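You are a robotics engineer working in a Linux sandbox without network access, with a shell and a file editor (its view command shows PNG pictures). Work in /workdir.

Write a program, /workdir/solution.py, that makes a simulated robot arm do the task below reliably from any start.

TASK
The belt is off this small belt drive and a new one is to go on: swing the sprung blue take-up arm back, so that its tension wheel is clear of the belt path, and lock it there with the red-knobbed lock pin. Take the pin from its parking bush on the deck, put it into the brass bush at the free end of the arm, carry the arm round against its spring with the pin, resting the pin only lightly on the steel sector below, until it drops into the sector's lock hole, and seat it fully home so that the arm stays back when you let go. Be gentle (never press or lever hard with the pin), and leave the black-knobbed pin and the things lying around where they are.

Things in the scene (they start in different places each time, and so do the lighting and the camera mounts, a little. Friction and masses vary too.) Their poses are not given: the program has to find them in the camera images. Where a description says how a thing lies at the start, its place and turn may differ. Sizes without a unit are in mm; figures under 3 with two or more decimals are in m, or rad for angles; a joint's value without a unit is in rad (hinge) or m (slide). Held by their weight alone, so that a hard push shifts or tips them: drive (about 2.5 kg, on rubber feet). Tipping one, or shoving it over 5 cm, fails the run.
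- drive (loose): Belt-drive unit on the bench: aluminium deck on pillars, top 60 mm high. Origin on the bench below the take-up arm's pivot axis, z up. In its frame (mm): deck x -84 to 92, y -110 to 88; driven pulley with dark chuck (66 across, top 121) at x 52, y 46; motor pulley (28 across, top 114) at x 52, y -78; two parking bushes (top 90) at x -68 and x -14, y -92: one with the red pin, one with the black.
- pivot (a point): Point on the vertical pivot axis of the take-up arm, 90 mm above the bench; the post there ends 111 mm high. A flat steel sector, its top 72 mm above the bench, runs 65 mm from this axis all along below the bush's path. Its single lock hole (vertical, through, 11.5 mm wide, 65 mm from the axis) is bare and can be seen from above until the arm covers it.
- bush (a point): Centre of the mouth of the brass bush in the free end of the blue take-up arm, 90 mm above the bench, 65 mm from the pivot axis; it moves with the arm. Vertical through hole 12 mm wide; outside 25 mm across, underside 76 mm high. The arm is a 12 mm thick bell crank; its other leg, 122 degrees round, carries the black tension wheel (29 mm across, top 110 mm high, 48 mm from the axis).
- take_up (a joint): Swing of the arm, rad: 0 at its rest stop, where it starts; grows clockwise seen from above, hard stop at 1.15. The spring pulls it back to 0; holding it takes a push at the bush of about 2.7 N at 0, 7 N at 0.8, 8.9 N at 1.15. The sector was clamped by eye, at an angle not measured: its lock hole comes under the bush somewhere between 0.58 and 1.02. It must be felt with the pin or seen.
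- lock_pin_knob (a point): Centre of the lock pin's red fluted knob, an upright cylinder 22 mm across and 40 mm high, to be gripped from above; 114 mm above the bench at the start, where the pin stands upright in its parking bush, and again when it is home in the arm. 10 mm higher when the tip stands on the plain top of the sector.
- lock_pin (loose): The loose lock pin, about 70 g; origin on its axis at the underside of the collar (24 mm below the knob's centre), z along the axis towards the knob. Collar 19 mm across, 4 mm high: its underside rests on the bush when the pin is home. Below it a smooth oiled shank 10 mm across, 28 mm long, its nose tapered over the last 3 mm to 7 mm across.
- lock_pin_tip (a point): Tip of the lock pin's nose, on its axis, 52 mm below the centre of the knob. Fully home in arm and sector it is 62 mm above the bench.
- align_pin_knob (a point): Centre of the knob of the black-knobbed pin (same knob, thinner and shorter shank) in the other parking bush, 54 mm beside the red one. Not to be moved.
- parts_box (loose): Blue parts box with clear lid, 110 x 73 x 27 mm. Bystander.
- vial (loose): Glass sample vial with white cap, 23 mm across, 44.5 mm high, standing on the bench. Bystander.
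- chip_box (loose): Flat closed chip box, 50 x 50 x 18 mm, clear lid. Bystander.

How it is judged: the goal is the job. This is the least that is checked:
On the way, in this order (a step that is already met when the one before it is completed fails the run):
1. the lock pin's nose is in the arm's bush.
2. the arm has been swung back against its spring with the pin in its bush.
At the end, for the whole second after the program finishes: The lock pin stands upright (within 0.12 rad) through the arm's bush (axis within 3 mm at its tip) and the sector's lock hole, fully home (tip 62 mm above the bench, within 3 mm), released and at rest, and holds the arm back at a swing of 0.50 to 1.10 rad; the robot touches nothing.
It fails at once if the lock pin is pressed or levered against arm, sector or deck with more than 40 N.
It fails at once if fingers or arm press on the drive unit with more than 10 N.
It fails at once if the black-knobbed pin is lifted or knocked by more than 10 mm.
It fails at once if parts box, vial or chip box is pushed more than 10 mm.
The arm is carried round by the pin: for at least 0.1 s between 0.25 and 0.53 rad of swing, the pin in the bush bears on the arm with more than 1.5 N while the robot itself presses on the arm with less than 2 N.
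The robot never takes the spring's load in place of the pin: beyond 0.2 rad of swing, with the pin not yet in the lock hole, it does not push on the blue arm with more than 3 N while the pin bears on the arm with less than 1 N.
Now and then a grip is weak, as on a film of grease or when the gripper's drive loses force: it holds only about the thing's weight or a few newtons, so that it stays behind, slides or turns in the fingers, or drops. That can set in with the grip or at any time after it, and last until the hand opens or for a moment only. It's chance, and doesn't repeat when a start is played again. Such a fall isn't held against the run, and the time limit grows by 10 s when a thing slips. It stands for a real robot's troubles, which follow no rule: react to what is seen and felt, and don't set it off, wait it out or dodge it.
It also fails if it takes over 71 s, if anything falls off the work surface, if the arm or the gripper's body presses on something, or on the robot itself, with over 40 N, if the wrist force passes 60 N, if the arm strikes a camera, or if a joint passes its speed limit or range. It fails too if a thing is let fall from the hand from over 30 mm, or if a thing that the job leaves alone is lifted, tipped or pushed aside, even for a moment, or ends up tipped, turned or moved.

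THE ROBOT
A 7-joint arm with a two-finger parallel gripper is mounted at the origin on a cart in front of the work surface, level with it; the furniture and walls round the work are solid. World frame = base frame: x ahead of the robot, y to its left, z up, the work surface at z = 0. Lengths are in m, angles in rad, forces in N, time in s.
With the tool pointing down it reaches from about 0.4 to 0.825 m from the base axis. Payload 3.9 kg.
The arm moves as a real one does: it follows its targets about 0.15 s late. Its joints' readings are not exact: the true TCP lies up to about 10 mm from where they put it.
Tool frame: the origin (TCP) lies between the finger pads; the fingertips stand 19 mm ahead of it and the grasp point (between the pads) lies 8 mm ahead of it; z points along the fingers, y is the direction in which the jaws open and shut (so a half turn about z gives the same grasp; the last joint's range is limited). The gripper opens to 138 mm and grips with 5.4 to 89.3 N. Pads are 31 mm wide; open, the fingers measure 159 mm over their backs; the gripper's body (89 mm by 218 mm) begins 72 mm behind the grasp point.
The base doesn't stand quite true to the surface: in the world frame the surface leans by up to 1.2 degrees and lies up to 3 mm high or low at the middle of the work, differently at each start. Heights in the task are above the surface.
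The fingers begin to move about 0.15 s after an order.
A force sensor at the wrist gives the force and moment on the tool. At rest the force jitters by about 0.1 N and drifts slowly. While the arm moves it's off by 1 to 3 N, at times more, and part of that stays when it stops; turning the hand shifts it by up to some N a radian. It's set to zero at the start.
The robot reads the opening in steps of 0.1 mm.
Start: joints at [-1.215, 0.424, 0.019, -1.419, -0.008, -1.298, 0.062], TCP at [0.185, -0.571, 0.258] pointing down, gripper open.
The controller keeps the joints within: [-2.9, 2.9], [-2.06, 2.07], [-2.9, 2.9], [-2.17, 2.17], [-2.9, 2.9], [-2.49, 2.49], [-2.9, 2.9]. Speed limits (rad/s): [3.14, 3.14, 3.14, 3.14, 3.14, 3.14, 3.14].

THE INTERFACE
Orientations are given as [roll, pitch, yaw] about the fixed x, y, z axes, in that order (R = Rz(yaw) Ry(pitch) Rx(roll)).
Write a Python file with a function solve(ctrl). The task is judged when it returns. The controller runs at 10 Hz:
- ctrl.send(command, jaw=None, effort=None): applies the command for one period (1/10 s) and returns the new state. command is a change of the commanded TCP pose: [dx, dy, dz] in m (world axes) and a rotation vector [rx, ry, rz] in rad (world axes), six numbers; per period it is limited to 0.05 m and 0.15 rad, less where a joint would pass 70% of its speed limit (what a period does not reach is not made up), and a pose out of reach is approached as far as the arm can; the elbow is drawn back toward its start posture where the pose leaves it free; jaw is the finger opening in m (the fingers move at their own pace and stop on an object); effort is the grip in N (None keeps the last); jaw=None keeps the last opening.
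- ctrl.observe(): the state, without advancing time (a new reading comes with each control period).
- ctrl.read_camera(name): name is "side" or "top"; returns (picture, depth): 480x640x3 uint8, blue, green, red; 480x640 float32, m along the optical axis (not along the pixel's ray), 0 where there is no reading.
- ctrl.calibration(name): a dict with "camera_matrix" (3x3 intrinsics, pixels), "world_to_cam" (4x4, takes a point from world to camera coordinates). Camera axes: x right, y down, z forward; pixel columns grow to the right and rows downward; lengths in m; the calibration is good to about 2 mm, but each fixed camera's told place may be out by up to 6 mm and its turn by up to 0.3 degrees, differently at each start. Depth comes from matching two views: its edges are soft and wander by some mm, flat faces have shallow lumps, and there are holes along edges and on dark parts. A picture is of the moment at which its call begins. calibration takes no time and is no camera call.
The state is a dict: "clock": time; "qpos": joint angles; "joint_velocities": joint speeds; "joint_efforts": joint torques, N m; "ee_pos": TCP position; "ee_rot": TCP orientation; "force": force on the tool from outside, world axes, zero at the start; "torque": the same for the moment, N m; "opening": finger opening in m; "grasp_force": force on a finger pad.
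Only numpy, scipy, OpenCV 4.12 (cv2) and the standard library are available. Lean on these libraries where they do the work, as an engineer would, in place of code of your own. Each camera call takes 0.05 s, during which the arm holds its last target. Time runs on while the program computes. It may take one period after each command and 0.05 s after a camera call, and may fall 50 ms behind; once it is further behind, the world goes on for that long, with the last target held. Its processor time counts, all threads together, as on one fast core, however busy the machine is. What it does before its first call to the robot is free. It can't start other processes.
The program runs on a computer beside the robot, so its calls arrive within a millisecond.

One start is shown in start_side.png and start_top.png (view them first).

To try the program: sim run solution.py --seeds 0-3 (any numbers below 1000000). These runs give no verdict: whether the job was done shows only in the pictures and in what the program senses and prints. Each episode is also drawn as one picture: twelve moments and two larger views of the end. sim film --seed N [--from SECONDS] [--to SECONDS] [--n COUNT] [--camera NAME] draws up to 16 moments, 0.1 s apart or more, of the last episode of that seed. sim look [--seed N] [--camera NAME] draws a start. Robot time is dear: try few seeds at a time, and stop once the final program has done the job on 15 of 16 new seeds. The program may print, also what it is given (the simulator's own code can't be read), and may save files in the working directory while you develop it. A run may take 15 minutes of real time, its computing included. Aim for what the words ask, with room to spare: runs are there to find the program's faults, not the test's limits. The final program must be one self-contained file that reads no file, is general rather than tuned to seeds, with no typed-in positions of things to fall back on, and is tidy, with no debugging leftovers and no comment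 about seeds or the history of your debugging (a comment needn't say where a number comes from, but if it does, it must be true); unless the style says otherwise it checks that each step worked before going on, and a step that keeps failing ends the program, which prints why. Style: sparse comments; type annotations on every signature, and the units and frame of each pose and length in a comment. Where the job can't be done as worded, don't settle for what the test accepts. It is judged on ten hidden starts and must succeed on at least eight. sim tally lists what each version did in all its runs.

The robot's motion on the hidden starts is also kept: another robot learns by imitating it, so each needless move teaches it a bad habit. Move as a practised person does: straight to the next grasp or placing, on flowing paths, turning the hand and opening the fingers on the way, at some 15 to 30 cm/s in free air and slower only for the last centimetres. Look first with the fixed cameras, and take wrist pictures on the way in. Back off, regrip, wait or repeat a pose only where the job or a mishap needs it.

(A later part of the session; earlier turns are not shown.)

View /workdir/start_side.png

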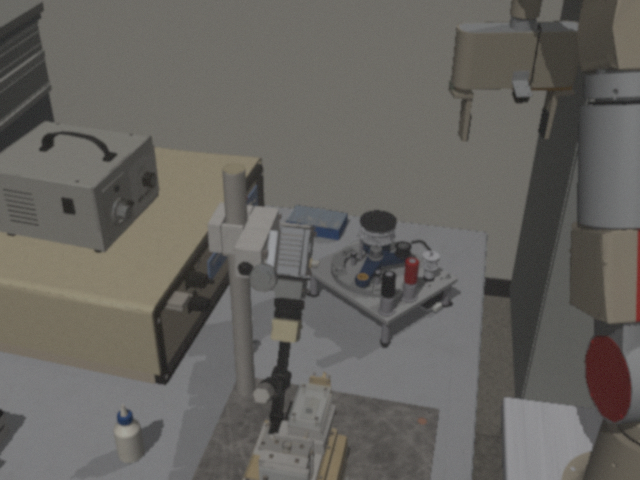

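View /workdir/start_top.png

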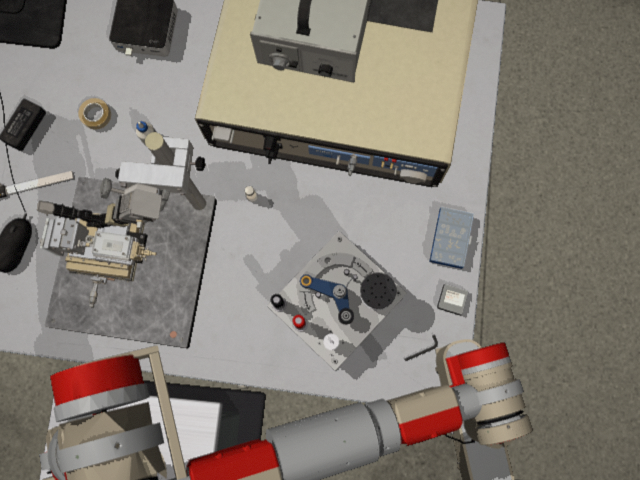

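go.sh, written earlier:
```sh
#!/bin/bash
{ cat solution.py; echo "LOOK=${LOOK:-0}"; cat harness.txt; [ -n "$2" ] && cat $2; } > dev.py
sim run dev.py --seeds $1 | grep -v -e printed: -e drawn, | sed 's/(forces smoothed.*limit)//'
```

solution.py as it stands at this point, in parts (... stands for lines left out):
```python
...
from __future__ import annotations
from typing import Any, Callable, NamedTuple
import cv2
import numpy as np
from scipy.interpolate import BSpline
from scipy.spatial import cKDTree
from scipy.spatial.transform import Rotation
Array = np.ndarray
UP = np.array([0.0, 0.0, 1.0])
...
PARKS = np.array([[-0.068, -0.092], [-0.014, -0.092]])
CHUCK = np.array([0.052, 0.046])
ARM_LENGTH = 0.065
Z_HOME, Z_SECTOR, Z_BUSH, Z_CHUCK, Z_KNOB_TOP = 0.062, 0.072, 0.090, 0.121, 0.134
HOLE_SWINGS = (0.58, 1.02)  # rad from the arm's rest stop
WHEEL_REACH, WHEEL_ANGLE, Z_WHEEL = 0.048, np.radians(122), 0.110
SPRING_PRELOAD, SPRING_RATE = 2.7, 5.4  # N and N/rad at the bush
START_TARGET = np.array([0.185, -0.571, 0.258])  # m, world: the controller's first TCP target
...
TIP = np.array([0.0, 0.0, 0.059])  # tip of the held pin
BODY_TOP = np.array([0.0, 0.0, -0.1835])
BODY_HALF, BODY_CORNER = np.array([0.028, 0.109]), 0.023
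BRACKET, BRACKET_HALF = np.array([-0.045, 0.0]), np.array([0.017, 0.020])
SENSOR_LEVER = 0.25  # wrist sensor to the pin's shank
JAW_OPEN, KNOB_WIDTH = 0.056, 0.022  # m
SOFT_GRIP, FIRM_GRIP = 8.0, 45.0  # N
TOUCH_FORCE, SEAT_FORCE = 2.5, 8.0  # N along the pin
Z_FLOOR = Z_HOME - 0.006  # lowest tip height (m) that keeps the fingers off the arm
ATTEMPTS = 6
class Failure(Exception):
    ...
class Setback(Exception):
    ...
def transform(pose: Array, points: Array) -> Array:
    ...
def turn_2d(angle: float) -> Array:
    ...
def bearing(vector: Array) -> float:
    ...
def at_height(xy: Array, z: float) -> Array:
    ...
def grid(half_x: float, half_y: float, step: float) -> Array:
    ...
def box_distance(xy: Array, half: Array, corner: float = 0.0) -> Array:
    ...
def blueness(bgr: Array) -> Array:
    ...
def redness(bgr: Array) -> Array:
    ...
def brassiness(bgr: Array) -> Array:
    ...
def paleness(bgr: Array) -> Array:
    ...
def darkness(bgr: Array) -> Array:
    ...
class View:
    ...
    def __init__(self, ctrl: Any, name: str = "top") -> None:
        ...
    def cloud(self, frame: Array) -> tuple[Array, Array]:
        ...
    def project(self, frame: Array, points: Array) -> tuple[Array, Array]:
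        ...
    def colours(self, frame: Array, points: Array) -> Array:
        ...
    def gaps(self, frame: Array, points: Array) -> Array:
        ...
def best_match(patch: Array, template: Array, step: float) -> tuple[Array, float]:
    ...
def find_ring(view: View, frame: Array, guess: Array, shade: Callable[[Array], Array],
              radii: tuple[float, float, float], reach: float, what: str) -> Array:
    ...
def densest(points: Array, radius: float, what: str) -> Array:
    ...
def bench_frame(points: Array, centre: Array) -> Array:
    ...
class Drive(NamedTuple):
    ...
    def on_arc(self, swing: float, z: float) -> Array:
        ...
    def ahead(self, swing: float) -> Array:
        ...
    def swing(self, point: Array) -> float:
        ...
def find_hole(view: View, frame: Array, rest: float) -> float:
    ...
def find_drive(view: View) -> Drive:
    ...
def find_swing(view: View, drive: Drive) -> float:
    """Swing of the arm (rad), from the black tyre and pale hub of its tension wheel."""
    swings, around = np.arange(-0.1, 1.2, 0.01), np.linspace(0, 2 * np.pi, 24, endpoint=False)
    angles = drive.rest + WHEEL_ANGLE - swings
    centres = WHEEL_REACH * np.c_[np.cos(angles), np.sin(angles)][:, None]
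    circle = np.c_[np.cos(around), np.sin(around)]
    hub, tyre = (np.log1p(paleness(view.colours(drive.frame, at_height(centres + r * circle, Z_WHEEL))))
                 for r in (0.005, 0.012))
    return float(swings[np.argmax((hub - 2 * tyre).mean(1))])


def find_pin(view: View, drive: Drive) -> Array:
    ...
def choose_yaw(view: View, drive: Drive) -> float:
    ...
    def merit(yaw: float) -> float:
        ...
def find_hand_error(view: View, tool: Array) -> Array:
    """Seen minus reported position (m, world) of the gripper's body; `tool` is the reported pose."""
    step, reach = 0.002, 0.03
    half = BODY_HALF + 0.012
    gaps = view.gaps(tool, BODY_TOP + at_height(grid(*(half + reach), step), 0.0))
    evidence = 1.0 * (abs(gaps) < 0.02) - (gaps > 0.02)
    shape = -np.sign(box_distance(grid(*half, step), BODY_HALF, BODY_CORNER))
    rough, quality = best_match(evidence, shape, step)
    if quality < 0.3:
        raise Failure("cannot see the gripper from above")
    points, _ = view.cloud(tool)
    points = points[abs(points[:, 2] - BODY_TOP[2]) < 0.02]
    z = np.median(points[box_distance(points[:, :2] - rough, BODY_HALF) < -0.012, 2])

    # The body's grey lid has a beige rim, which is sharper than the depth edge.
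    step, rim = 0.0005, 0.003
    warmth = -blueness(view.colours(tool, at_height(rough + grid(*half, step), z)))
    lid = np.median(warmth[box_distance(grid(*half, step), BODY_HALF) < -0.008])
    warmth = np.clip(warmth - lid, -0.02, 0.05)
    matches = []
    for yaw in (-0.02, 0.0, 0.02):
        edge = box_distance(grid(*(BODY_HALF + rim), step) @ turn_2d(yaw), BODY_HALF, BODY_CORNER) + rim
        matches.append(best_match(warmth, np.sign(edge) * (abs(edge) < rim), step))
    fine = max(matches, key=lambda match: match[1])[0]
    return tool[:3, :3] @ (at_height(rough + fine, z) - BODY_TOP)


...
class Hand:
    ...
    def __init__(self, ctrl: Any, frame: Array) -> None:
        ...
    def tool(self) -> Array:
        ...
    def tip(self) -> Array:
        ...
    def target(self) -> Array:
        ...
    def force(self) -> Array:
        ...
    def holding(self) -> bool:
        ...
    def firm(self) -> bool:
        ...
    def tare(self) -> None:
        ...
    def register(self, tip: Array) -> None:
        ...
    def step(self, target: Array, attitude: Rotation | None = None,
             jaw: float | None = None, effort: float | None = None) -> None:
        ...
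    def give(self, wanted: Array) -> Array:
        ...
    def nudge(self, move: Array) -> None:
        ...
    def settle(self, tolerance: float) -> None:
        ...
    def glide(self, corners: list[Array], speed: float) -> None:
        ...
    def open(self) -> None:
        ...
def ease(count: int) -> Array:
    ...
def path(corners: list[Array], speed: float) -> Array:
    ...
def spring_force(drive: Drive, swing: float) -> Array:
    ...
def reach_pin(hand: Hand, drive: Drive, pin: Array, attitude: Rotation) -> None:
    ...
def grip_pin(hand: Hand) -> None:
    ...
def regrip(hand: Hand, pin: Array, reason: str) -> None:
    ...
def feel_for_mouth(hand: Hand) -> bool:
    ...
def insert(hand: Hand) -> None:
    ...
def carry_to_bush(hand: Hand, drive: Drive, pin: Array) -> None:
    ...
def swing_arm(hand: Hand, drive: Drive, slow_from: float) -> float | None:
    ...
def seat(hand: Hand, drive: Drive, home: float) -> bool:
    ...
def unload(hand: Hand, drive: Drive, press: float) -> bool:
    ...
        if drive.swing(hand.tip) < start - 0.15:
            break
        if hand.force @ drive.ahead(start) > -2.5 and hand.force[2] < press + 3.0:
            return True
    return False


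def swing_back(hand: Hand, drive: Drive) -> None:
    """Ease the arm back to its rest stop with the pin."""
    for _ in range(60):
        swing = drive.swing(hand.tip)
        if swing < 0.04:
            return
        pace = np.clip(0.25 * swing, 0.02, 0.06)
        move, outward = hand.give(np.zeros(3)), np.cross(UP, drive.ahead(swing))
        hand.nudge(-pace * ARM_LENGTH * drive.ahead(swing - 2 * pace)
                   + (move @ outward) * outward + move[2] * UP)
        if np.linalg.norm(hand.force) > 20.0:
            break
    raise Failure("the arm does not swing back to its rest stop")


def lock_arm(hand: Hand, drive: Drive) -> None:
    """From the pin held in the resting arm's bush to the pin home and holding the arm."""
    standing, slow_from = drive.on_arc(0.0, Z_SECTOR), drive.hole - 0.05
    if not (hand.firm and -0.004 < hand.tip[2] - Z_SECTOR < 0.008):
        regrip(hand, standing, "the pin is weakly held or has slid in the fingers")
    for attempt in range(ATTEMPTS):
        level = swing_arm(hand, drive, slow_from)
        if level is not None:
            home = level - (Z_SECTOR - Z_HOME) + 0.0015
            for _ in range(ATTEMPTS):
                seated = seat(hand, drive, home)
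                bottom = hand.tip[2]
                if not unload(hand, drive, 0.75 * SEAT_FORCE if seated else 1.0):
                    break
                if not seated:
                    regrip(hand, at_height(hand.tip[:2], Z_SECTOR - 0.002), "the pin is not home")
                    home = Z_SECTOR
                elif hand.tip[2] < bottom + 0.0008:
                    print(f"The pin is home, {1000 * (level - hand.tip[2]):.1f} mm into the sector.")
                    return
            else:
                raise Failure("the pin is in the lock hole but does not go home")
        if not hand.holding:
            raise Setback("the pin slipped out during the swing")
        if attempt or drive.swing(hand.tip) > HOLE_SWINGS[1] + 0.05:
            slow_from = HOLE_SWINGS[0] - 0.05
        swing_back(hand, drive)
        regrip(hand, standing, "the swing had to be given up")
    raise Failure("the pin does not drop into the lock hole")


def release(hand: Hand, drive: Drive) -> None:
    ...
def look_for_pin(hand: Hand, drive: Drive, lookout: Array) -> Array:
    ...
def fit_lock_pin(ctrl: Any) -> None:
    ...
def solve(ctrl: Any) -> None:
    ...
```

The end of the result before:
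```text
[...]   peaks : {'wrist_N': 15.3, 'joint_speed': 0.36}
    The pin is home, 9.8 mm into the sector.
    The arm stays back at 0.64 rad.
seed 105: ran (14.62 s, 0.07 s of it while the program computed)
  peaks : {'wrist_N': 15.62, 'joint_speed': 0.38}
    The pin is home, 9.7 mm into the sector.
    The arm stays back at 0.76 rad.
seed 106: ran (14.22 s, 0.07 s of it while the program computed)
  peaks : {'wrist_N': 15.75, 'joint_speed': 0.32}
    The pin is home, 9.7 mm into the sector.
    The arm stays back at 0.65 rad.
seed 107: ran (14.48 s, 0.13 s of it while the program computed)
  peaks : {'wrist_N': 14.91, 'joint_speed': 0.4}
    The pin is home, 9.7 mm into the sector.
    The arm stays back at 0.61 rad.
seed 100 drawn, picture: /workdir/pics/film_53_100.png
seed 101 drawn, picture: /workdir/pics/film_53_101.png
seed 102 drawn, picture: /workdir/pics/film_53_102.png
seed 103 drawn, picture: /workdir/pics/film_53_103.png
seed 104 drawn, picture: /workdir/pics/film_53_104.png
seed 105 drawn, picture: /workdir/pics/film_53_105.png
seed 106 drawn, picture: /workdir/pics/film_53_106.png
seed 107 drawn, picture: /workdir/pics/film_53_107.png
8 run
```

```bash
cd /workdir; cp pics/film_53_100.png pics/keep100.png; sim film --seed 100 --from 8.5 --to 17.8 --n 16 --camera side; sed -i 's/regrip(h,p)/regrip(h,p,"probe")/' probe.txt faults.txt faults2.txt; ./go.sh 100 probe.txt; grep -e ^swing -e ^seat -e ^unl $(ls -t data/log_* | head -1) | head -70
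```

View /workdir/pics/keep100.png

```text
picture: /workdir/pics/part_0_100.png
seed 100: ran (18.06 s, 0.06 s of it while the program computed)
  peaks : {'wrist_N': 14.0, 'joint_speed': 0.46}
    drive [ 464.0 -400.9   -1.7] yaw -153 park -68 rest 205.2 hole 0.604 cpu 0.060
      choose_yaw 0.0 cpu 0.015
     handerr [10.3 10.2 -1.6] cpu 0.035
     reach_pin      t 3.4 tip [-69.2 -92.8  61.6] sw -0.489 r 115.8 Fxy 0.7 Fz -2.4..0.4 op 56.1 
     grip_pin       t 3.9 tip [-66.6 -92.5  60.7] sw -0.506 r 114.0 Fxy 1.6 Fz -1.4..1.9 op 21.4 
     carry_to_bush  t 5.5 tip [-62.4 -22.7 102.4] sw 0.092 r 66.4 Fxy 1.9 Fz -1.9..1.1 op 21.4 
     insert         t 7.8 tip [-59.2 -27.8  71.1] sw 0.002 r 65.4 Fxy 1.1 Fz -1.0..4.7 op 21.4 
     swing_arm      t 10.4 tip [-65.2  10.4  69.0] sw 0.599 r 66.0 Fxy 7.1 Fz -0.1..6.4 op 21.5 0.07038270177092881
     seat           t 11.8 tip [-65.0  11.0  60.8] sw 0.609 r 65.9 Fxy 9.7 Fz 2.4..9.8 op 21.5 True
     unload         t 12.5 tip [-65.1   9.0  60.8] sw 0.578 r 65.7 Fxy 7.4 Fz 7.2..14.7 op 21.4 True
    The pin is home, 9.6 mm into the sector.
      find_swing 0.5299999999999997 cpu 0.000
    The arm stays back at 0.53 rad.
     release        t 13.4 tip [-64.4   9.0 115.8] sw 0.579 r 65.1 Fxy 2.3 Fz -0.8..6.7 op 56.1 
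    Regripping: probe.
     grip_pin       t 15.4 tip [-65.5   7.6  60.4] sw 0.557 r 66.0 Fxy 2.7 Fz 0.7..7.0 op 21.2 
     regrip         t 15.4 tip [-65.5   7.6  60.4] sw 0.557 r 66.0 Fxy 2.7 Fz 0.3..7.0 op 21.2 
     seat           t 15.6 tip [-65.5   7.6  60.4] sw 0.557 r 65.9 Fxy 1.0 Fz 7.2..7.2 op 21.2 True
      PROBE further travel mm 0.01 True
     unload         t 15.7 tip [-65.5   7.6  60.4] sw 0.557 r 65.9 Fxy 0.9 Fz 7.3..7.3 op 21.2 True
      find_swing 0.5199999999999997 cpu 0.000
    The arm stays back at 0.52 rad.
     release        t 16.6 tip [-62.7   7.2 115.7] sw 0.555 r 63.1 Fxy 1.0 Fz -2.1..7.4 op 56.1 
    log 2596
1 run
swing_ar 7.9 cmd [-58.7 -27.9  73.0] tip [-59.2 -27.7  71.0] sw 0.003 r 65.4 F [ 0.3 -1.3  6.1] op 21.4 g 44.2
swing_ar 8.0 cmd [-59.2 -27.1  73.7] tip [-59.2 -27.7  71.0] sw 0.003 r 65.4 F [ 0.3 -1.4  6.4] op 21.4 g 44.2
swing_ar 8.1 cmd [-60.0 -25.3  74.3] tip [-59.0 -27.8  71.0] sw 0.001 r 65.3 F [-0.4  0.1  5.4] op 21.4 g 44.2
swing_ar 8.2 cmd [-61.0 -22.6  74.5] tip [-59.0 -27.8  71.1] sw 0.000 r 65.2 F [-0.3 -0.0  2.7] op 21.4 g 44.2
swing_ar 8.3 cmd [-62.2 -19.5  74.0] tip [-58.9 -27.4  71.3] sw 0.005 r 65.0 F [ 0.2 -0.5  0.4] op 21.4 g 44.2
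swing_ar 8.4 cmd [-63.2 -16.4  73.3] tip [-59.7 -25.8  71.2] sw 0.032 r 65.1 F [ 1.3 -3.6  1.1] op 21.4 g 44.3
swing_ar 8.5 cmd [-64.3 -13.4  73.1] tip [-62.0 -21.6  71.2] sw 0.105 r 65.7 F [ 1.9 -3.2 -0.1] op 21.4 g 44.3
swing_ar 8.6 cmd [-64.8 -10.1  72.4] tip [-63.3 -17.5  71.3] sw 0.171 r 65.7 F [ 1.7 -3.5 -0.1] op 21.4 g 44.3
swing_ar 8.7 cmd [-65.2  -6.9  71.9] tip [-64.4 -13.5  71.2] sw 0.234 r 65.8 F [ 1.7 -3.9  0.3] op 21.5 g 44.3
swing_ar 8.8 cmd [-65.4  -3.6  71.6] tip [-65.1  -9.8  71.1] sw 0.291 r 65.9 F [ 1.7 -4.4  0.3] op 21.5 g 44.3
swing_ar 8.9 cmd [-65.4  -0.3  71.1] tip [-65.7  -6.4  71.0] sw 0.343 r 66.0 F [ 2.1 -5.0  1.4] op 21.5 g 44.3
swing_ar 9.0 cmd [-65.0   2.7  71.0] tip [-66.1  -3.5  71.0] sw 0.387 r 66.2 F [ 2.4 -5.6  3.3] op 21.5 g 44.3
swing_ar 9.1 cmd [-64.5   5.1  71.3] tip [-66.3  -1.0  70.9] sw 0.425 r 66.3 F [ 2.7 -6.2  3.8] op 21.5 g 44.4
swing_ar 9.2 cmd [-63.9   7.0  71.3] tip [-66.4   1.0  70.9] sw 0.455 r 66.4 F [ 2.7 -6.4  3.4] op 21.5 g 44.4
swing_ar 9.3 cmd [-63.2   8.4  71.1] tip [-66.4   2.6  70.8] sw 0.480 r 66.5 F [ 2.8 -6.5  3.8] op 21.5 g 44.4
swing_ar 9.4 cmd [-62.5   9.4  71.1] tip [-66.4   3.9  70.8] sw 0.499 r 66.5 F [ 2.8 -6.5  3.5] op 21.5 g 44.4
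swing_ar 9.5 cmd [-61.8  10.1  70.9] tip [-66.3   4.8  70.8] sw 0.513 r 66.5 F [ 2.5 -6.6  3.8] op 21.5 g 44.4
swing_ar 9.6 cmd [-61.2  10.8  70.9] tip [-66.2   5.8  70.7] sw 0.529 r 66.4 F [ 2.0 -6.4  3.4] op 21.5 g 44.4
swing_ar 9.7 cmd [-60.7  11.4  70.7] tip [-66.1   6.5  70.7] sw 0.539 r 66.4 F [ 1.7 -6.5  3.4] op 21.5 g 44.4
swing_ar 9.8 cmd [-60.2  12.0  70.6] tip [-66.0   7.1  70.6] sw 0.548 r 66.4 F [ 1.4 -6.4  3.5] op 21.5 g 44.4
swing_ar 9.9 cmd [-59.8  12.6  70.5] tip [-65.9   7.8  70.5] sw 0.558 r 66.3 F [ 1.2 -6.0  2.9] op 21.5 g 44.4
swing_ar 10.0 cmd [-59.4  13.2  70.2] tip [-65.7   8.4  70.1] sw 0.568 r 66.2 F [ 0.7 -5.8  2.5] op 21.5 g 44.4
swing_ar 10.1 cmd [-59.1  13.8  69.9] tip [-65.5   8.9  69.9] sw 0.575 r 66.1 F [ 0.5 -5.8  2.1] op 21.5 g 44.4
swing_ar 10.2 cmd [-58.8  14.4  69.5] tip [-65.4   9.4  69.6] sw 0.583 r 66.1 F [ 0.4 -5.8  2.0] op 21.5 g 44.4
swing_ar 10.3 cmd [-58.5  15.0  69.2] tip [-65.3   9.9  69.3] sw 0.592 r 66.0 F [ 0.2 -5.9  2.0] op 21.5 g 44.4
swing_ar 10.4 cmd [-58.2  15.6  68.9] tip [-65.2  10.4  69.0] sw 0.599 r 66.0 F [ 0.0 -5.9  2.4] op 21.5 g 44.4
seat     10.5 cmd [-58.0  15.6  67.7] tip [-65.0  10.9  68.7] sw 0.607 r 65.9 F [-0.2 -5.8  2.6] op 21.5 g 44.4
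seat     10.6 cmd [-57.9  15.7  66.4] tip [-64.9  10.9  68.0] sw 0.607 r 65.8 F [-0.4 -5.6  2.4] op 21.5 g 44.3
seat     10.7 cmd [-57.9  15.7  65.1] tip [-64.9  10.8  67.3] sw 0.606 r 65.8 F [-0.5 -5.7  2.5] op 21.5 g 44.3
seat     10.8 cmd [-57.8  15.7  63.8] tip [-64.9  11.0  66.4] sw 0.609 r 65.8 F [-0.2 -6.4  2.7] op 21.5 g 44.3
seat     10.9 cmd [-57.6  15.5  62.5] tip [-65.0  11.1  65.6] sw 0.610 r 65.9 F [ 0.2 -7.3  2.9] op 21.5 g 44.4
seat     11.0 cmd [-57.3  15.0  61.3] tip [-65.1  11.2  65.0] sw 0.611 r 66.1 F [ 0.6 -8.4  3.5] op 21.5 g 44.4
seat     11.1 cmd [-56.9  14.3  60.2] tip [-65.2  11.3  64.7] sw 0.613 r 66.2 F [ 1.1 -9.6  3.9] op 21.5 g 44.5
seat     11.2 cmd [-56.4  13.3  59.8] tip [-65.3  11.3  63.8] sw 0.612 r 66.3 F [ 0.6 -8.9  3.5] op 21.5 g 44.5
seat     11.3 cmd [-56.2  12.8  59.1] tip [-65.2  11.2  62.7] sw 0.611 r 66.1 F [ 0.4 -8.1  3.0] op 21.5 g 44.4
seat     11.4 cmd [-55.9  12.6  58.4] tip [-65.1  11.1  61.8] sw 0.609 r 66.0 F [ 0.3 -7.4  2.8] op 21.5 g 44.4
seat     11.5 cmd [-55.7  12.4  57.7] tip [-65.0  11.0  61.1] sw 0.608 r 65.9 F [ 0.1 -7.1  3.2] op 21.5 g 44.4
seat     11.6 cmd [-55.5  12.2  57.1] tip [-65.0  11.0  60.9] sw 0.609 r 65.9 F [ 0.2 -7.5  6.0] op 21.5 g 44.4
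seat     11.7 cmd [-55.3  11.8  57.4] tip [-65.0  11.0  60.9] sw 0.609 r 65.9 F [ 0.2 -7.7  7.9] op 21.5 g 44.4
seat     11.8 cmd [-55.1  11.4  57.7] tip [-65.0  11.0  60.8] sw 0.609 r 65.9 F [ 0.0 -7.7  9.8] op 21.5 g 44.4
unload   11.9 cmd [-55.1   9.9  58.6] tip [-65.0  11.0  60.7] sw 0.608 r 65.9 F [-0.2 -7.4 11.8] op 21.5 g 44.4
unload   12.0 cmd [-55.2   8.4  59.7] tip [-64.9  11.0  60.6] sw 0.608 r 65.9 F [-0.7 -7.0 14.7] op 21.5 g 44.4
unload   12.1 cmd [-55.4   7.1  61.4] tip [-64.9  10.8  60.7] sw 0.606 r 65.8 F [-1.5 -5.3 10.8] op 21.5 g 44.3
unload   12.2 cmd [-55.9   6.4  61.3] tip [-64.9   9.9  60.8] sw 0.592 r 65.7 F [-1.7 -4.5  8.1] op 21.5 g 44.3
unload   12.3 cmd [-56.3   5.7  61.0] tip [-65.0   9.2  60.8] sw 0.581 r 65.7 F [-1.3 -3.7  7.5] op 21.4 g 44.3
unload   12.4 cmd [-56.5   5.1  61.1] tip [-65.1   9.1  60.8] sw 0.579 r 65.7 F [-1.1 -3.0  7.4] op 21.4 g 44.2
unload   12.5 cmd [-56.6   4.6  61.2] tip [-65.1   9.0  60.8] sw 0.578 r 65.7 F [-1.3 -2.1  7.2] op 21.4 g 44.2
seat     15.5 cmd [-64.4   8.4  62.5] tip [-65.5   7.6  60.4] sw 0.557 r 66.0 F [ 0.0 -0.9  7.2] op 21.2 g 44.9
seat     15.6 cmd [-64.3   9.3  62.3] tip [-65.5   7.6  60.4] sw 0.557 r 65.9 F [ 0.1 -1.0  7.2] op 21.2 g 44.9
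unload   15.7 cmd [-64.3   9.2  62.2] tip [-65.5   7.6  60.4] sw 0.557 r 65.9 F [ 0.0 -0.9  7.3] op 21.2 g 44.9
```

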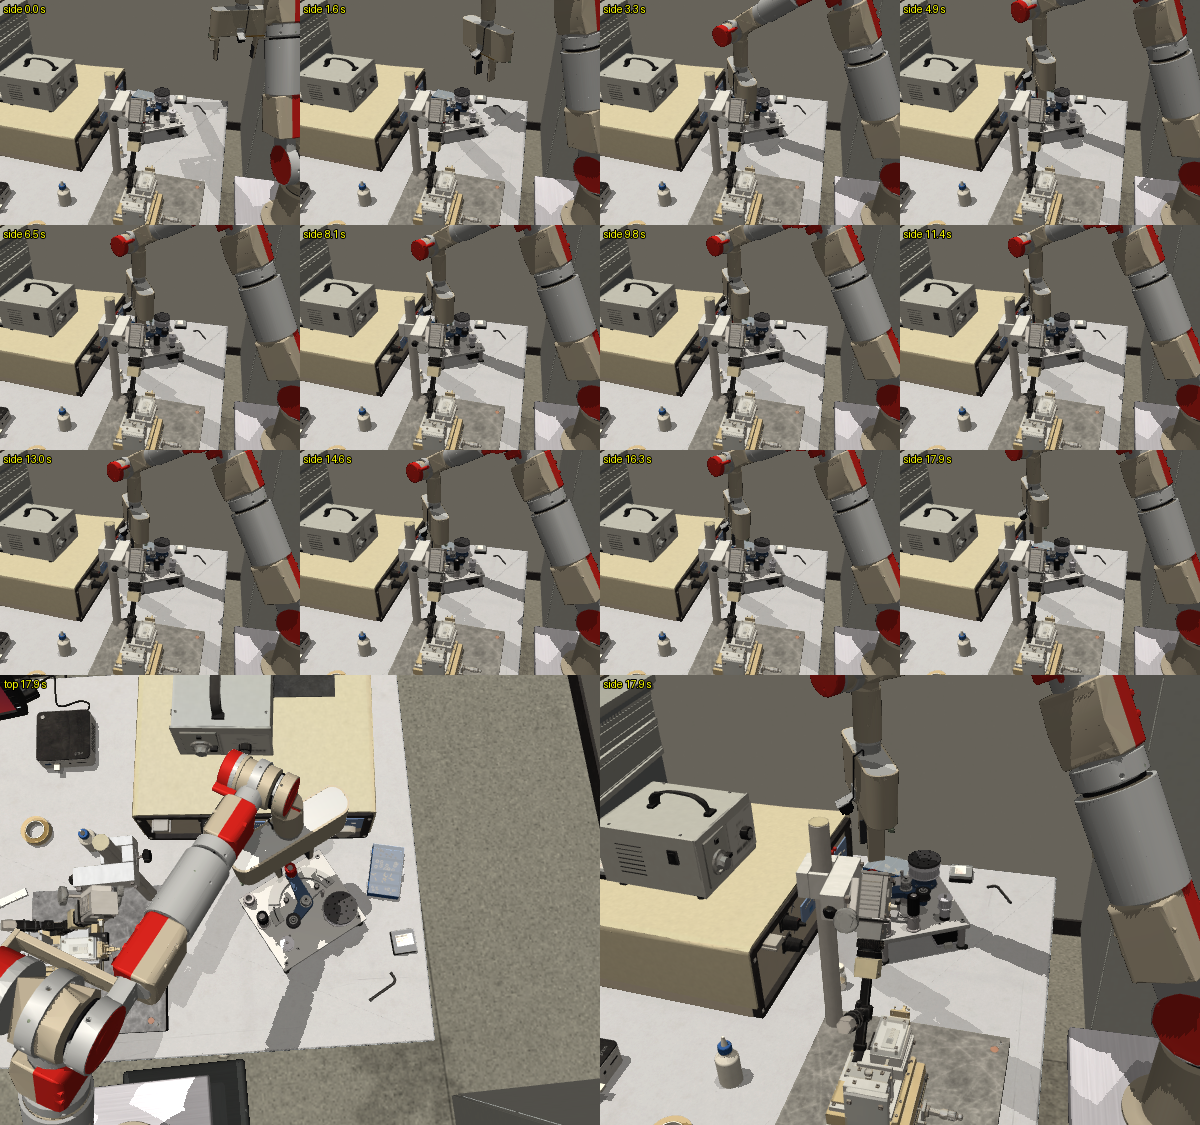

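```bash
cd /workdir; python3 - <<'E'
s=open('solution.py').read()
def R(a,b):
    global s
    assert s.count(a)==1,a
    s=s.replace(a,b)
def F(name,nxt,new):
    global s
    s=s[:s.index('def '+name+'(')]+new+('\n\n' if new else '')+s[s.index('def '+nxt+'('):]
F('seat','unload','''def seat(hand: Hand, drive: Drive, home: float | None) -> bool:
    """Bearing the spring, press the pin down; True if it stops at or below `home` (m).

    After a regrip that height is unknown, and the stop has to withstand a rising push instead.
    """
    wanted = spring_force(drive, drive.swing(hand.tip)) + SEAT_FORCE * UP
    stalled = 0
    for _ in range(60):
        height = hand.tip[2]
        free = home is not None and height > home + 0.003 and hand.force[2] < 0.8 * SEAT_FORCE
        hand.nudge(hand.give(wanted + 0.6 * stalled * UP) - 0.0006 * free * UP)
        stopped = hand.force[2] > 0.8 * SEAT_FORCE and height - hand.tip[2] < 0.0002
        stalled = stalled + 1 if stopped else 0
        if hand.tip[2] < Z_FLOOR or not hand.firm:
            break
        if stalled >= 10:
            return home is None
        if stalled >= 2 and home is not None and hand.tip[2] < home:
            return True
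    return False
''')
R("                    home = Z_SECTOR\n","                    home = None\n")
R('''                    print(f"The pin is home, {1000 * (level - hand.tip[2]):.1f} mm into the sector.")
''','''                    depth = "" if home is None else f", {1000 * (level - bottom):.1f} mm deep"
                    print(f"The pin is home{depth}.")
''')
R('''    hub, tyre = (np.log1p(paleness(view.colours(drive.frame, at_height(centres + r * circle, Z_WHEEL))))
                 for r in (0.005, 0.012))
''','''    rings = (at_height(centres + radius * circle, Z_WHEEL) for radius in (0.005, 0.012))
    hub, tyre = (np.log1p(paleness(view.colours(drive.frame, ring))) for ring in rings)
''')
R('''    matches = []
''','''    matches, area = [], grid(*(BODY_HALF + rim), step)
''')
R("box_distance(grid(*(BODY_HALF + rim), step) @ turn_2d(yaw)","box_distance(area @ turn_2d(yaw)")
open('solution.py','w').write(s)
E
cat > faults3.txt <<'E'
_X={'on':0,'done':0}
_i=Hand.__init__
def _init(s,*a): _i(s,*a);_X['h']=s
Hand.__init__=_init
def FAULT(jaw,eff):
    if _G['d'].hole>.9 or _G['d'].hole<.7:
      if not _X['done'] and _ph[-1]=='seat' and _X['h'].tip[2]<.069: _X['on']=_X['done']=1
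    if _X['on']:
        if jaw: _X['on']=0
        return jaw,5.4
    return jaw,eff
_rel=release
def release(h,d):
    p=d.on_arc(d.hole-.04,.102);_rel(h,d)
    for _ in range(4): h.step(h.target,jaw=0.0)
    h.glide([p],.05);h.settle(.001);h.tare()
    while h.force[2]<1.5 and h.tip[2]>.088: h.nudge(-.0004*UP)
    print('  TOUCH: pin tip height %.1f'%(h.tip[2]*1e3-32));h.glide([p+.03*UP],.08)
E
./go.sh 5-8 faults3.txt | grep -e seed -e peaks -e seat -e TOUCH -e "The " -e Regr -e Stop -e unload
```

```text
seed 5: ran (33.52 s, 0.07 s of it while the program computed)
  peaks : {'wrist_N': 17.19, 'joint_speed': 0.42}
     seat           t 11.1 tip [-52.9  37.3  68.2] sw 1.058 r 64.7 Fxy 8.3 Fz 2.8..3.8 op 23.1 False
     unload         t 11.9 tip [-52.8  36.0  68.4] sw 1.042 r 63.9 Fxy 5.9 Fz 0.0..5.8 op 22.8 True
    Regripping: the pin is not home.
     seat           t 15.6 tip [-52.4  30.2  70.3] sw 0.967 r 60.5 Fxy 8.1 Fz 2.9..11.8 op 21.7 True
     unload         t 17.6 tip [-56.7  21.7  70.5] sw 0.810 r 60.7 Fxy 7.7 Fz 5.7..10.9 op 21.6 False
    Regripping: the swing had to be given up.
     seat           t 24.7 tip [-56.3  34.6  60.7] sw 0.994 r 66.1 Fxy 10.8 Fz 2.0..10.0 op 21.2 True
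     unload         t 25.5 tip [-57.6  32.7  60.7] sw 0.960 r 66.2 Fxy 9.7 Fz 6.1..14.1 op 21.2 True
    The pin is home, 9.7 mm deep.
    The arm stays back at 0.94 rad.
      TOUCH: pin tip height 55.7
seed 6: ran (20.62 s, 0.07 s of it while the program computed)
  peaks : {'wrist_N': 14.61, 'joint_speed': 0.42}
     seat           t 12.2 tip [-61.5  22.6  60.5] sw 0.793 r 65.5 Fxy 10.6 Fz 2.5..8.7 op 21.4 True
     unload         t 12.8 tip [-62.2  20.6  60.5] sw 0.760 r 65.5 Fxy 8.6 Fz 6.1..14.9 op 21.4 True
    The pin is home, 9.6 mm deep.
    The arm stays back at 0.70 rad.
      TOUCH: pin tip height 57.4
seed 7: ran (38.47 s, 0.07 s of it while the program computed)
  peaks : {'wrist_N': 17.94, 'joint_speed': 0.43}
     seat           t 10.8 tip [-51.6  36.1  68.1] sw 1.051 r 63.0 Fxy 4.4 Fz 0.4..0.4 op 24.1 False
     unload         t 11.7 tip [-49.9  34.7  68.4] sw 1.048 r 60.8 Fxy 5.8 Fz -0.1..3.9 op 23.5 True
    Regripping: the pin is not home.
     seat           t 16.8 tip [-49.3  23.4  69.5] sw 0.885 r 54.6 Fxy 7.5 Fz 1.0..12.1 op 24.5 True
     unload         t 17.4 tip [-49.1  21.7  69.6] sw 0.857 r 53.7 Fxy 7.4 Fz 8.4..16.0 op 24.0 True
    The pin is home.
     seat           t 30.3 tip [-56.1  32.5  61.8] sw 0.967 r 64.8 Fxy 11.1 Fz 4.4..9.4 op 21.3 True
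     unload         t 30.9 tip [-57.1  31.7  61.5] sw 0.948 r 65.3 Fxy 8.2 Fz 6.0..13.9 op 21.3 True
    The pin is home, 8.6 mm deep.
    The arm stays back at 0.91 rad.
      TOUCH: pin tip height 56.7
seed 8: ran (22.62 s, 0.07 s of it while the program computed)
  peaks : {'wrist_N': 15.23, 'joint_speed': 0.42}
     seat           t 10.7 tip [-57.6  33.3  68.3] sw 0.962 r 66.5 Fxy 9.2 Fz 2.2..5.3 op 23.9 False
     unload         t 11.4 tip [-55.8  30.1  66.3] sw 0.932 r 63.4 Fxy 6.0 Fz -0.3..6.0 op 22.5 True
    Regripping: the pin is not home.
     seat           t 15.0 tip [-54.6  28.6  66.8] sw 0.919 r 61.7 Fxy 7.2 Fz -2.8..12.0 op 21.2 True
     unload         t 15.7 tip [-55.2  27.9  67.1] sw 0.905 r 61.8 Fxy 7.1 Fz 4.6..12.5 op 21.2 True
    The pin is home.
    The arm stays back at 0.82 rad.
      TOUCH: pin tip height 60.2
```

```bash
cd /workdir; python3 - <<'E'
s=open('solution.py').read()
def F(name,nxt,new):
    global s
    s=s[:s.index('def '+name+'(')]+new+('\n\n' if new else '')+s[s.index('def '+nxt+'('):]
F('swing_back','release','''def swing_back(hand: Hand, drive: Drive) -> bool:
    """Ease the arm back to its rest stop with the pin; False if the pin is caught on the way."""
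    for _ in range(60):
        swing = drive.swing(hand.tip)
        if swing < 0.04:
            return True
        load = -hand.force @ drive.ahead(swing)
        if load < -3.0:
            return swing < 0.2
        pace = np.clip(0.25 * swing, 0.02, 0.06 if load > 2.0 else 0.02)
        move, outward = hand.give(np.zeros(3)), np.cross(UP, drive.ahead(swing))
        hand.nudge(-pace * ARM_LENGTH * drive.ahead(swing - 2 * pace)
                   + (move @ outward) * outward + move[2] * UP)
    return False


def drive_home(hand: Hand, drive: Drive, level: float) -> bool:
    """Seat the pin, whose nose has dropped from `level` (m); True once it holds the arm."""
    hole, home = drive.swing(hand.tip), level - (Z_SECTOR - Z_HOME) + 0.0015
    for _ in range(ATTEMPTS):
        seated = seat(hand, drive, home)
        bottom = hand.tip[2]
        if home is not None and level - bottom < 0.006:
            # Let go at this depth, the tapered nose would be cammed out by the spring.
            hand.glide([hand.target + (level - bottom + 0.002) * UP], 0.02)
            if swing_back(hand, drive):
                return False
        elif not unload(hand, drive, 0.75 * SEAT_FORCE if seated else 1.0, hole):
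            return False
        if not seated:
            regrip(hand, drive.on_arc(hole - 0.03, Z_SECTOR - 0.002), "the pin is not home")
            home = None
        elif hand.tip[2] < bottom + 0.0008:
            depth = "" if home is None else f", {1000 * (level - bottom):.1f} mm deep"
            print(f"The pin is home{depth}.")
            return True
    raise Failure("the pin is in the lock hole but does not go home")


def lock_arm(hand: Hand, drive: Drive) -> None:
    """From the pin held in the resting arm's bush to the pin home and holding the arm."""
    standing, slow_from = drive.on_arc(0.0, Z_SECTOR), drive.hole - 0.05
    if not (hand.firm and -0.004 < hand.tip[2] - Z_SECTOR < 0.008):
        regrip(hand, standing, "the pin is weakly held or has slid in the fingers")
    for attempt in range(ATTEMPTS):
        level = swing_arm(hand, drive, slow_from)
        if level is not None and drive_home(hand, drive, level):
            return
        if not hand.holding:
            raise Setback("the pin slipped out during the swing")
        if attempt or drive.swing(hand.tip) > HOLE_SWINGS[1] + 0.05:
            slow_from = HOLE_SWINGS[0] - 0.05
        if not swing_back(hand, drive):
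            if drive_home(hand, drive, Z_SECTOR):
                return
            if not swing_back(hand, drive):
                raise Failure("the arm does not swing back to its rest stop")
        regrip(hand, standing, "the swing had to be given up")
    raise Failure("the pin does not drop into the lock hole")
''')
F('unload','swing_back','''def unload(hand: Hand, drive: Drive, press: float, hole: float) -> bool:
    """Pressing down (N), yield to the spring; True if the hole at swing `hole` takes its load."""
    for _ in range(30):
        hand.nudge(hand.give(press * UP * (hand.firm and hand.tip[2] > Z_FLOOR)))
        if drive.swing(hand.tip) < hole - 0.12:
            break
        if hand.force @ drive.ahead(hole) > -2.5 and hand.force[2] < press + 3.0:
            return True
    return False
''')
open('solution.py','w').write(s)
E
sed -i "s/h.tip\[2\]>.088/h.tip[2]>.084/; s/_X\['h'\].tip\[2\]<.069/_X['h'].tip[2]<(.069 if _G['d'].hole>.97 else .0655)/" faults3.txt
G='grep -e seed -e peaks -e seat -e TOUCH -e The.  -e Regr -e Stop -e unload -e Setback -e swing_back'
./go.sh 5 faults3.txt | $G;  ./go.sh 7-8 faults3.txt | $G; sed "s/hole>.9 or/hole>9 or/" faults3.txt > f4.txt; ./go.sh 8 f4.txt | $G
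```

```text
seed 5: ran (32.8 s, 0.05 s of it while the program computed)
  peaks : {'wrist_N': 16.81, 'joint_speed': 0.42}
     seat           t 11.2 tip [-52.2  38.1  68.4] sw 1.074 r 64.7 Fxy 9.2 Fz 2.1..4.8 op 23.4 False
     swing_back     t 12.6 tip [-58.9  22.9  71.8] sw 0.815 r 63.2 Fxy 5.6 Fz -1.1..3.2 op 23.8 False
    Regripping: the pin is not home.
     seat           t 16.8 tip [-57.4  18.1  69.7] sw 0.748 r 60.2 Fxy 7.2 Fz -0.2..11.2 op 24.2 True
     unload         t 16.9 tip [-57.4  18.1  69.7] sw 0.748 r 60.1 Fxy 6.8 Fz 11.0..11.0 op 24.2 False
     swing_back     t 18.1 tip [-51.7 -22.1  71.5] sw 0.039 r 56.2 Fxy 5.2 Fz -0.9..8.3 op 22.8 True
    Regripping: the swing had to be given up.
     seat           t 23.9 tip [-56.3  35.1  61.4] sw 1.001 r 66.3 Fxy 11.7 Fz 2.7..9.4 op 21.3 True
     unload         t 24.8 tip [-57.4  33.7  61.3] sw 0.975 r 66.6 Fxy 9.8 Fz 6.1..14.2 op 21.2 True
    The pin is home, 9.2 mm deep.
    The arm stays back at 0.93 rad.
      TOUCH: pin tip height 55.8
seed 7: ran (28.7 s, 0.05 s of it while the program computed)
  peaks : {'wrist_N': 15.39, 'joint_speed': 0.43}
    The grip is weak: closing again.
     seat           t 11.6 tip [-53.5  34.9  68.6] sw 1.018 r 63.9 Fxy 4.4 Fz 0.3..0.3 op 23.3 False
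     swing_back     t 13.8 tip [-53.7 -23.7  72.7] sw 0.026 r 58.7 Fxy 6.0 Fz -2.6..4.4 op 24.1 True
     swing_back     t 13.8 tip [-53.7 -23.7  72.7] sw 0.026 r 58.7 Fxy 0.0 Fz 0.0..0.0 op 24.1 True
    Regripping: the swing had to be given up.
     seat           t 19.9 tip [-56.3  33.9  62.0] sw 0.983 r 65.7 Fxy 11.6 Fz 4.0..8.8 op 21.4 True
     unload         t 20.8 tip [-58.1  32.4  62.0] sw 0.950 r 66.5 Fxy 9.6 Fz 5.9..14.0 op 21.4 True
    The pin is home, 9.1 mm deep.
    The arm stays back at 0.92 rad.
      TOUCH: pin tip height 56.8
seed 8: ran (23.2 s, 0.05 s of it while the program computed)
  peaks : {'wrist_N': 17.51, 'joint_speed': 0.42}
    The grip is weak: closing again.
     seat           t 12.1 tip [-58.3  33.1  64.3] sw 0.953 r 67.0 Fxy 11.3 Fz 0.3..4.2 op 23.7 False
     unload         t 12.8 tip [-57.3  28.5  61.8] sw 0.899 r 64.0 Fxy 5.6 Fz -0.9..6.8 op 21.8 True
    Regripping: the pin is not home.
     seat           t 15.8 tip [-56.2  28.3  68.8] sw 0.904 r 62.9 Fxy 9.5 Fz -3.9..13.3 op 21.2 True
     unload         t 16.4 tip [-56.8  27.0  69.1] sw 0.881 r 62.9 Fxy 9.0 Fz 5.2..15.2 op 21.2 True
    The pin is home.
    The arm stays back at 0.82 rad.
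      TOUCH: pin tip height 60.6
seed 8: ran (19.81 s, 0.06 s of it while the program computed)
  peaks : {'wrist_N': 16.27, 'joint_speed': 0.42}
     seat           t 11.8 tip [-59.6  29.5  61.7] sw 0.897 r 66.5 Fxy 11.5 Fz 3.2..8.8 op 21.2 True
     unload         t 12.5 tip [-60.7  27.6  61.7] sw 0.864 r 66.7 Fxy 9.3 Fz 6.6..14.4 op 21.2 True
    The pin is home, 9.6 mm deep.
    The arm stays back at 0.82 rad.
      TOUCH: pin tip height 59.6
```

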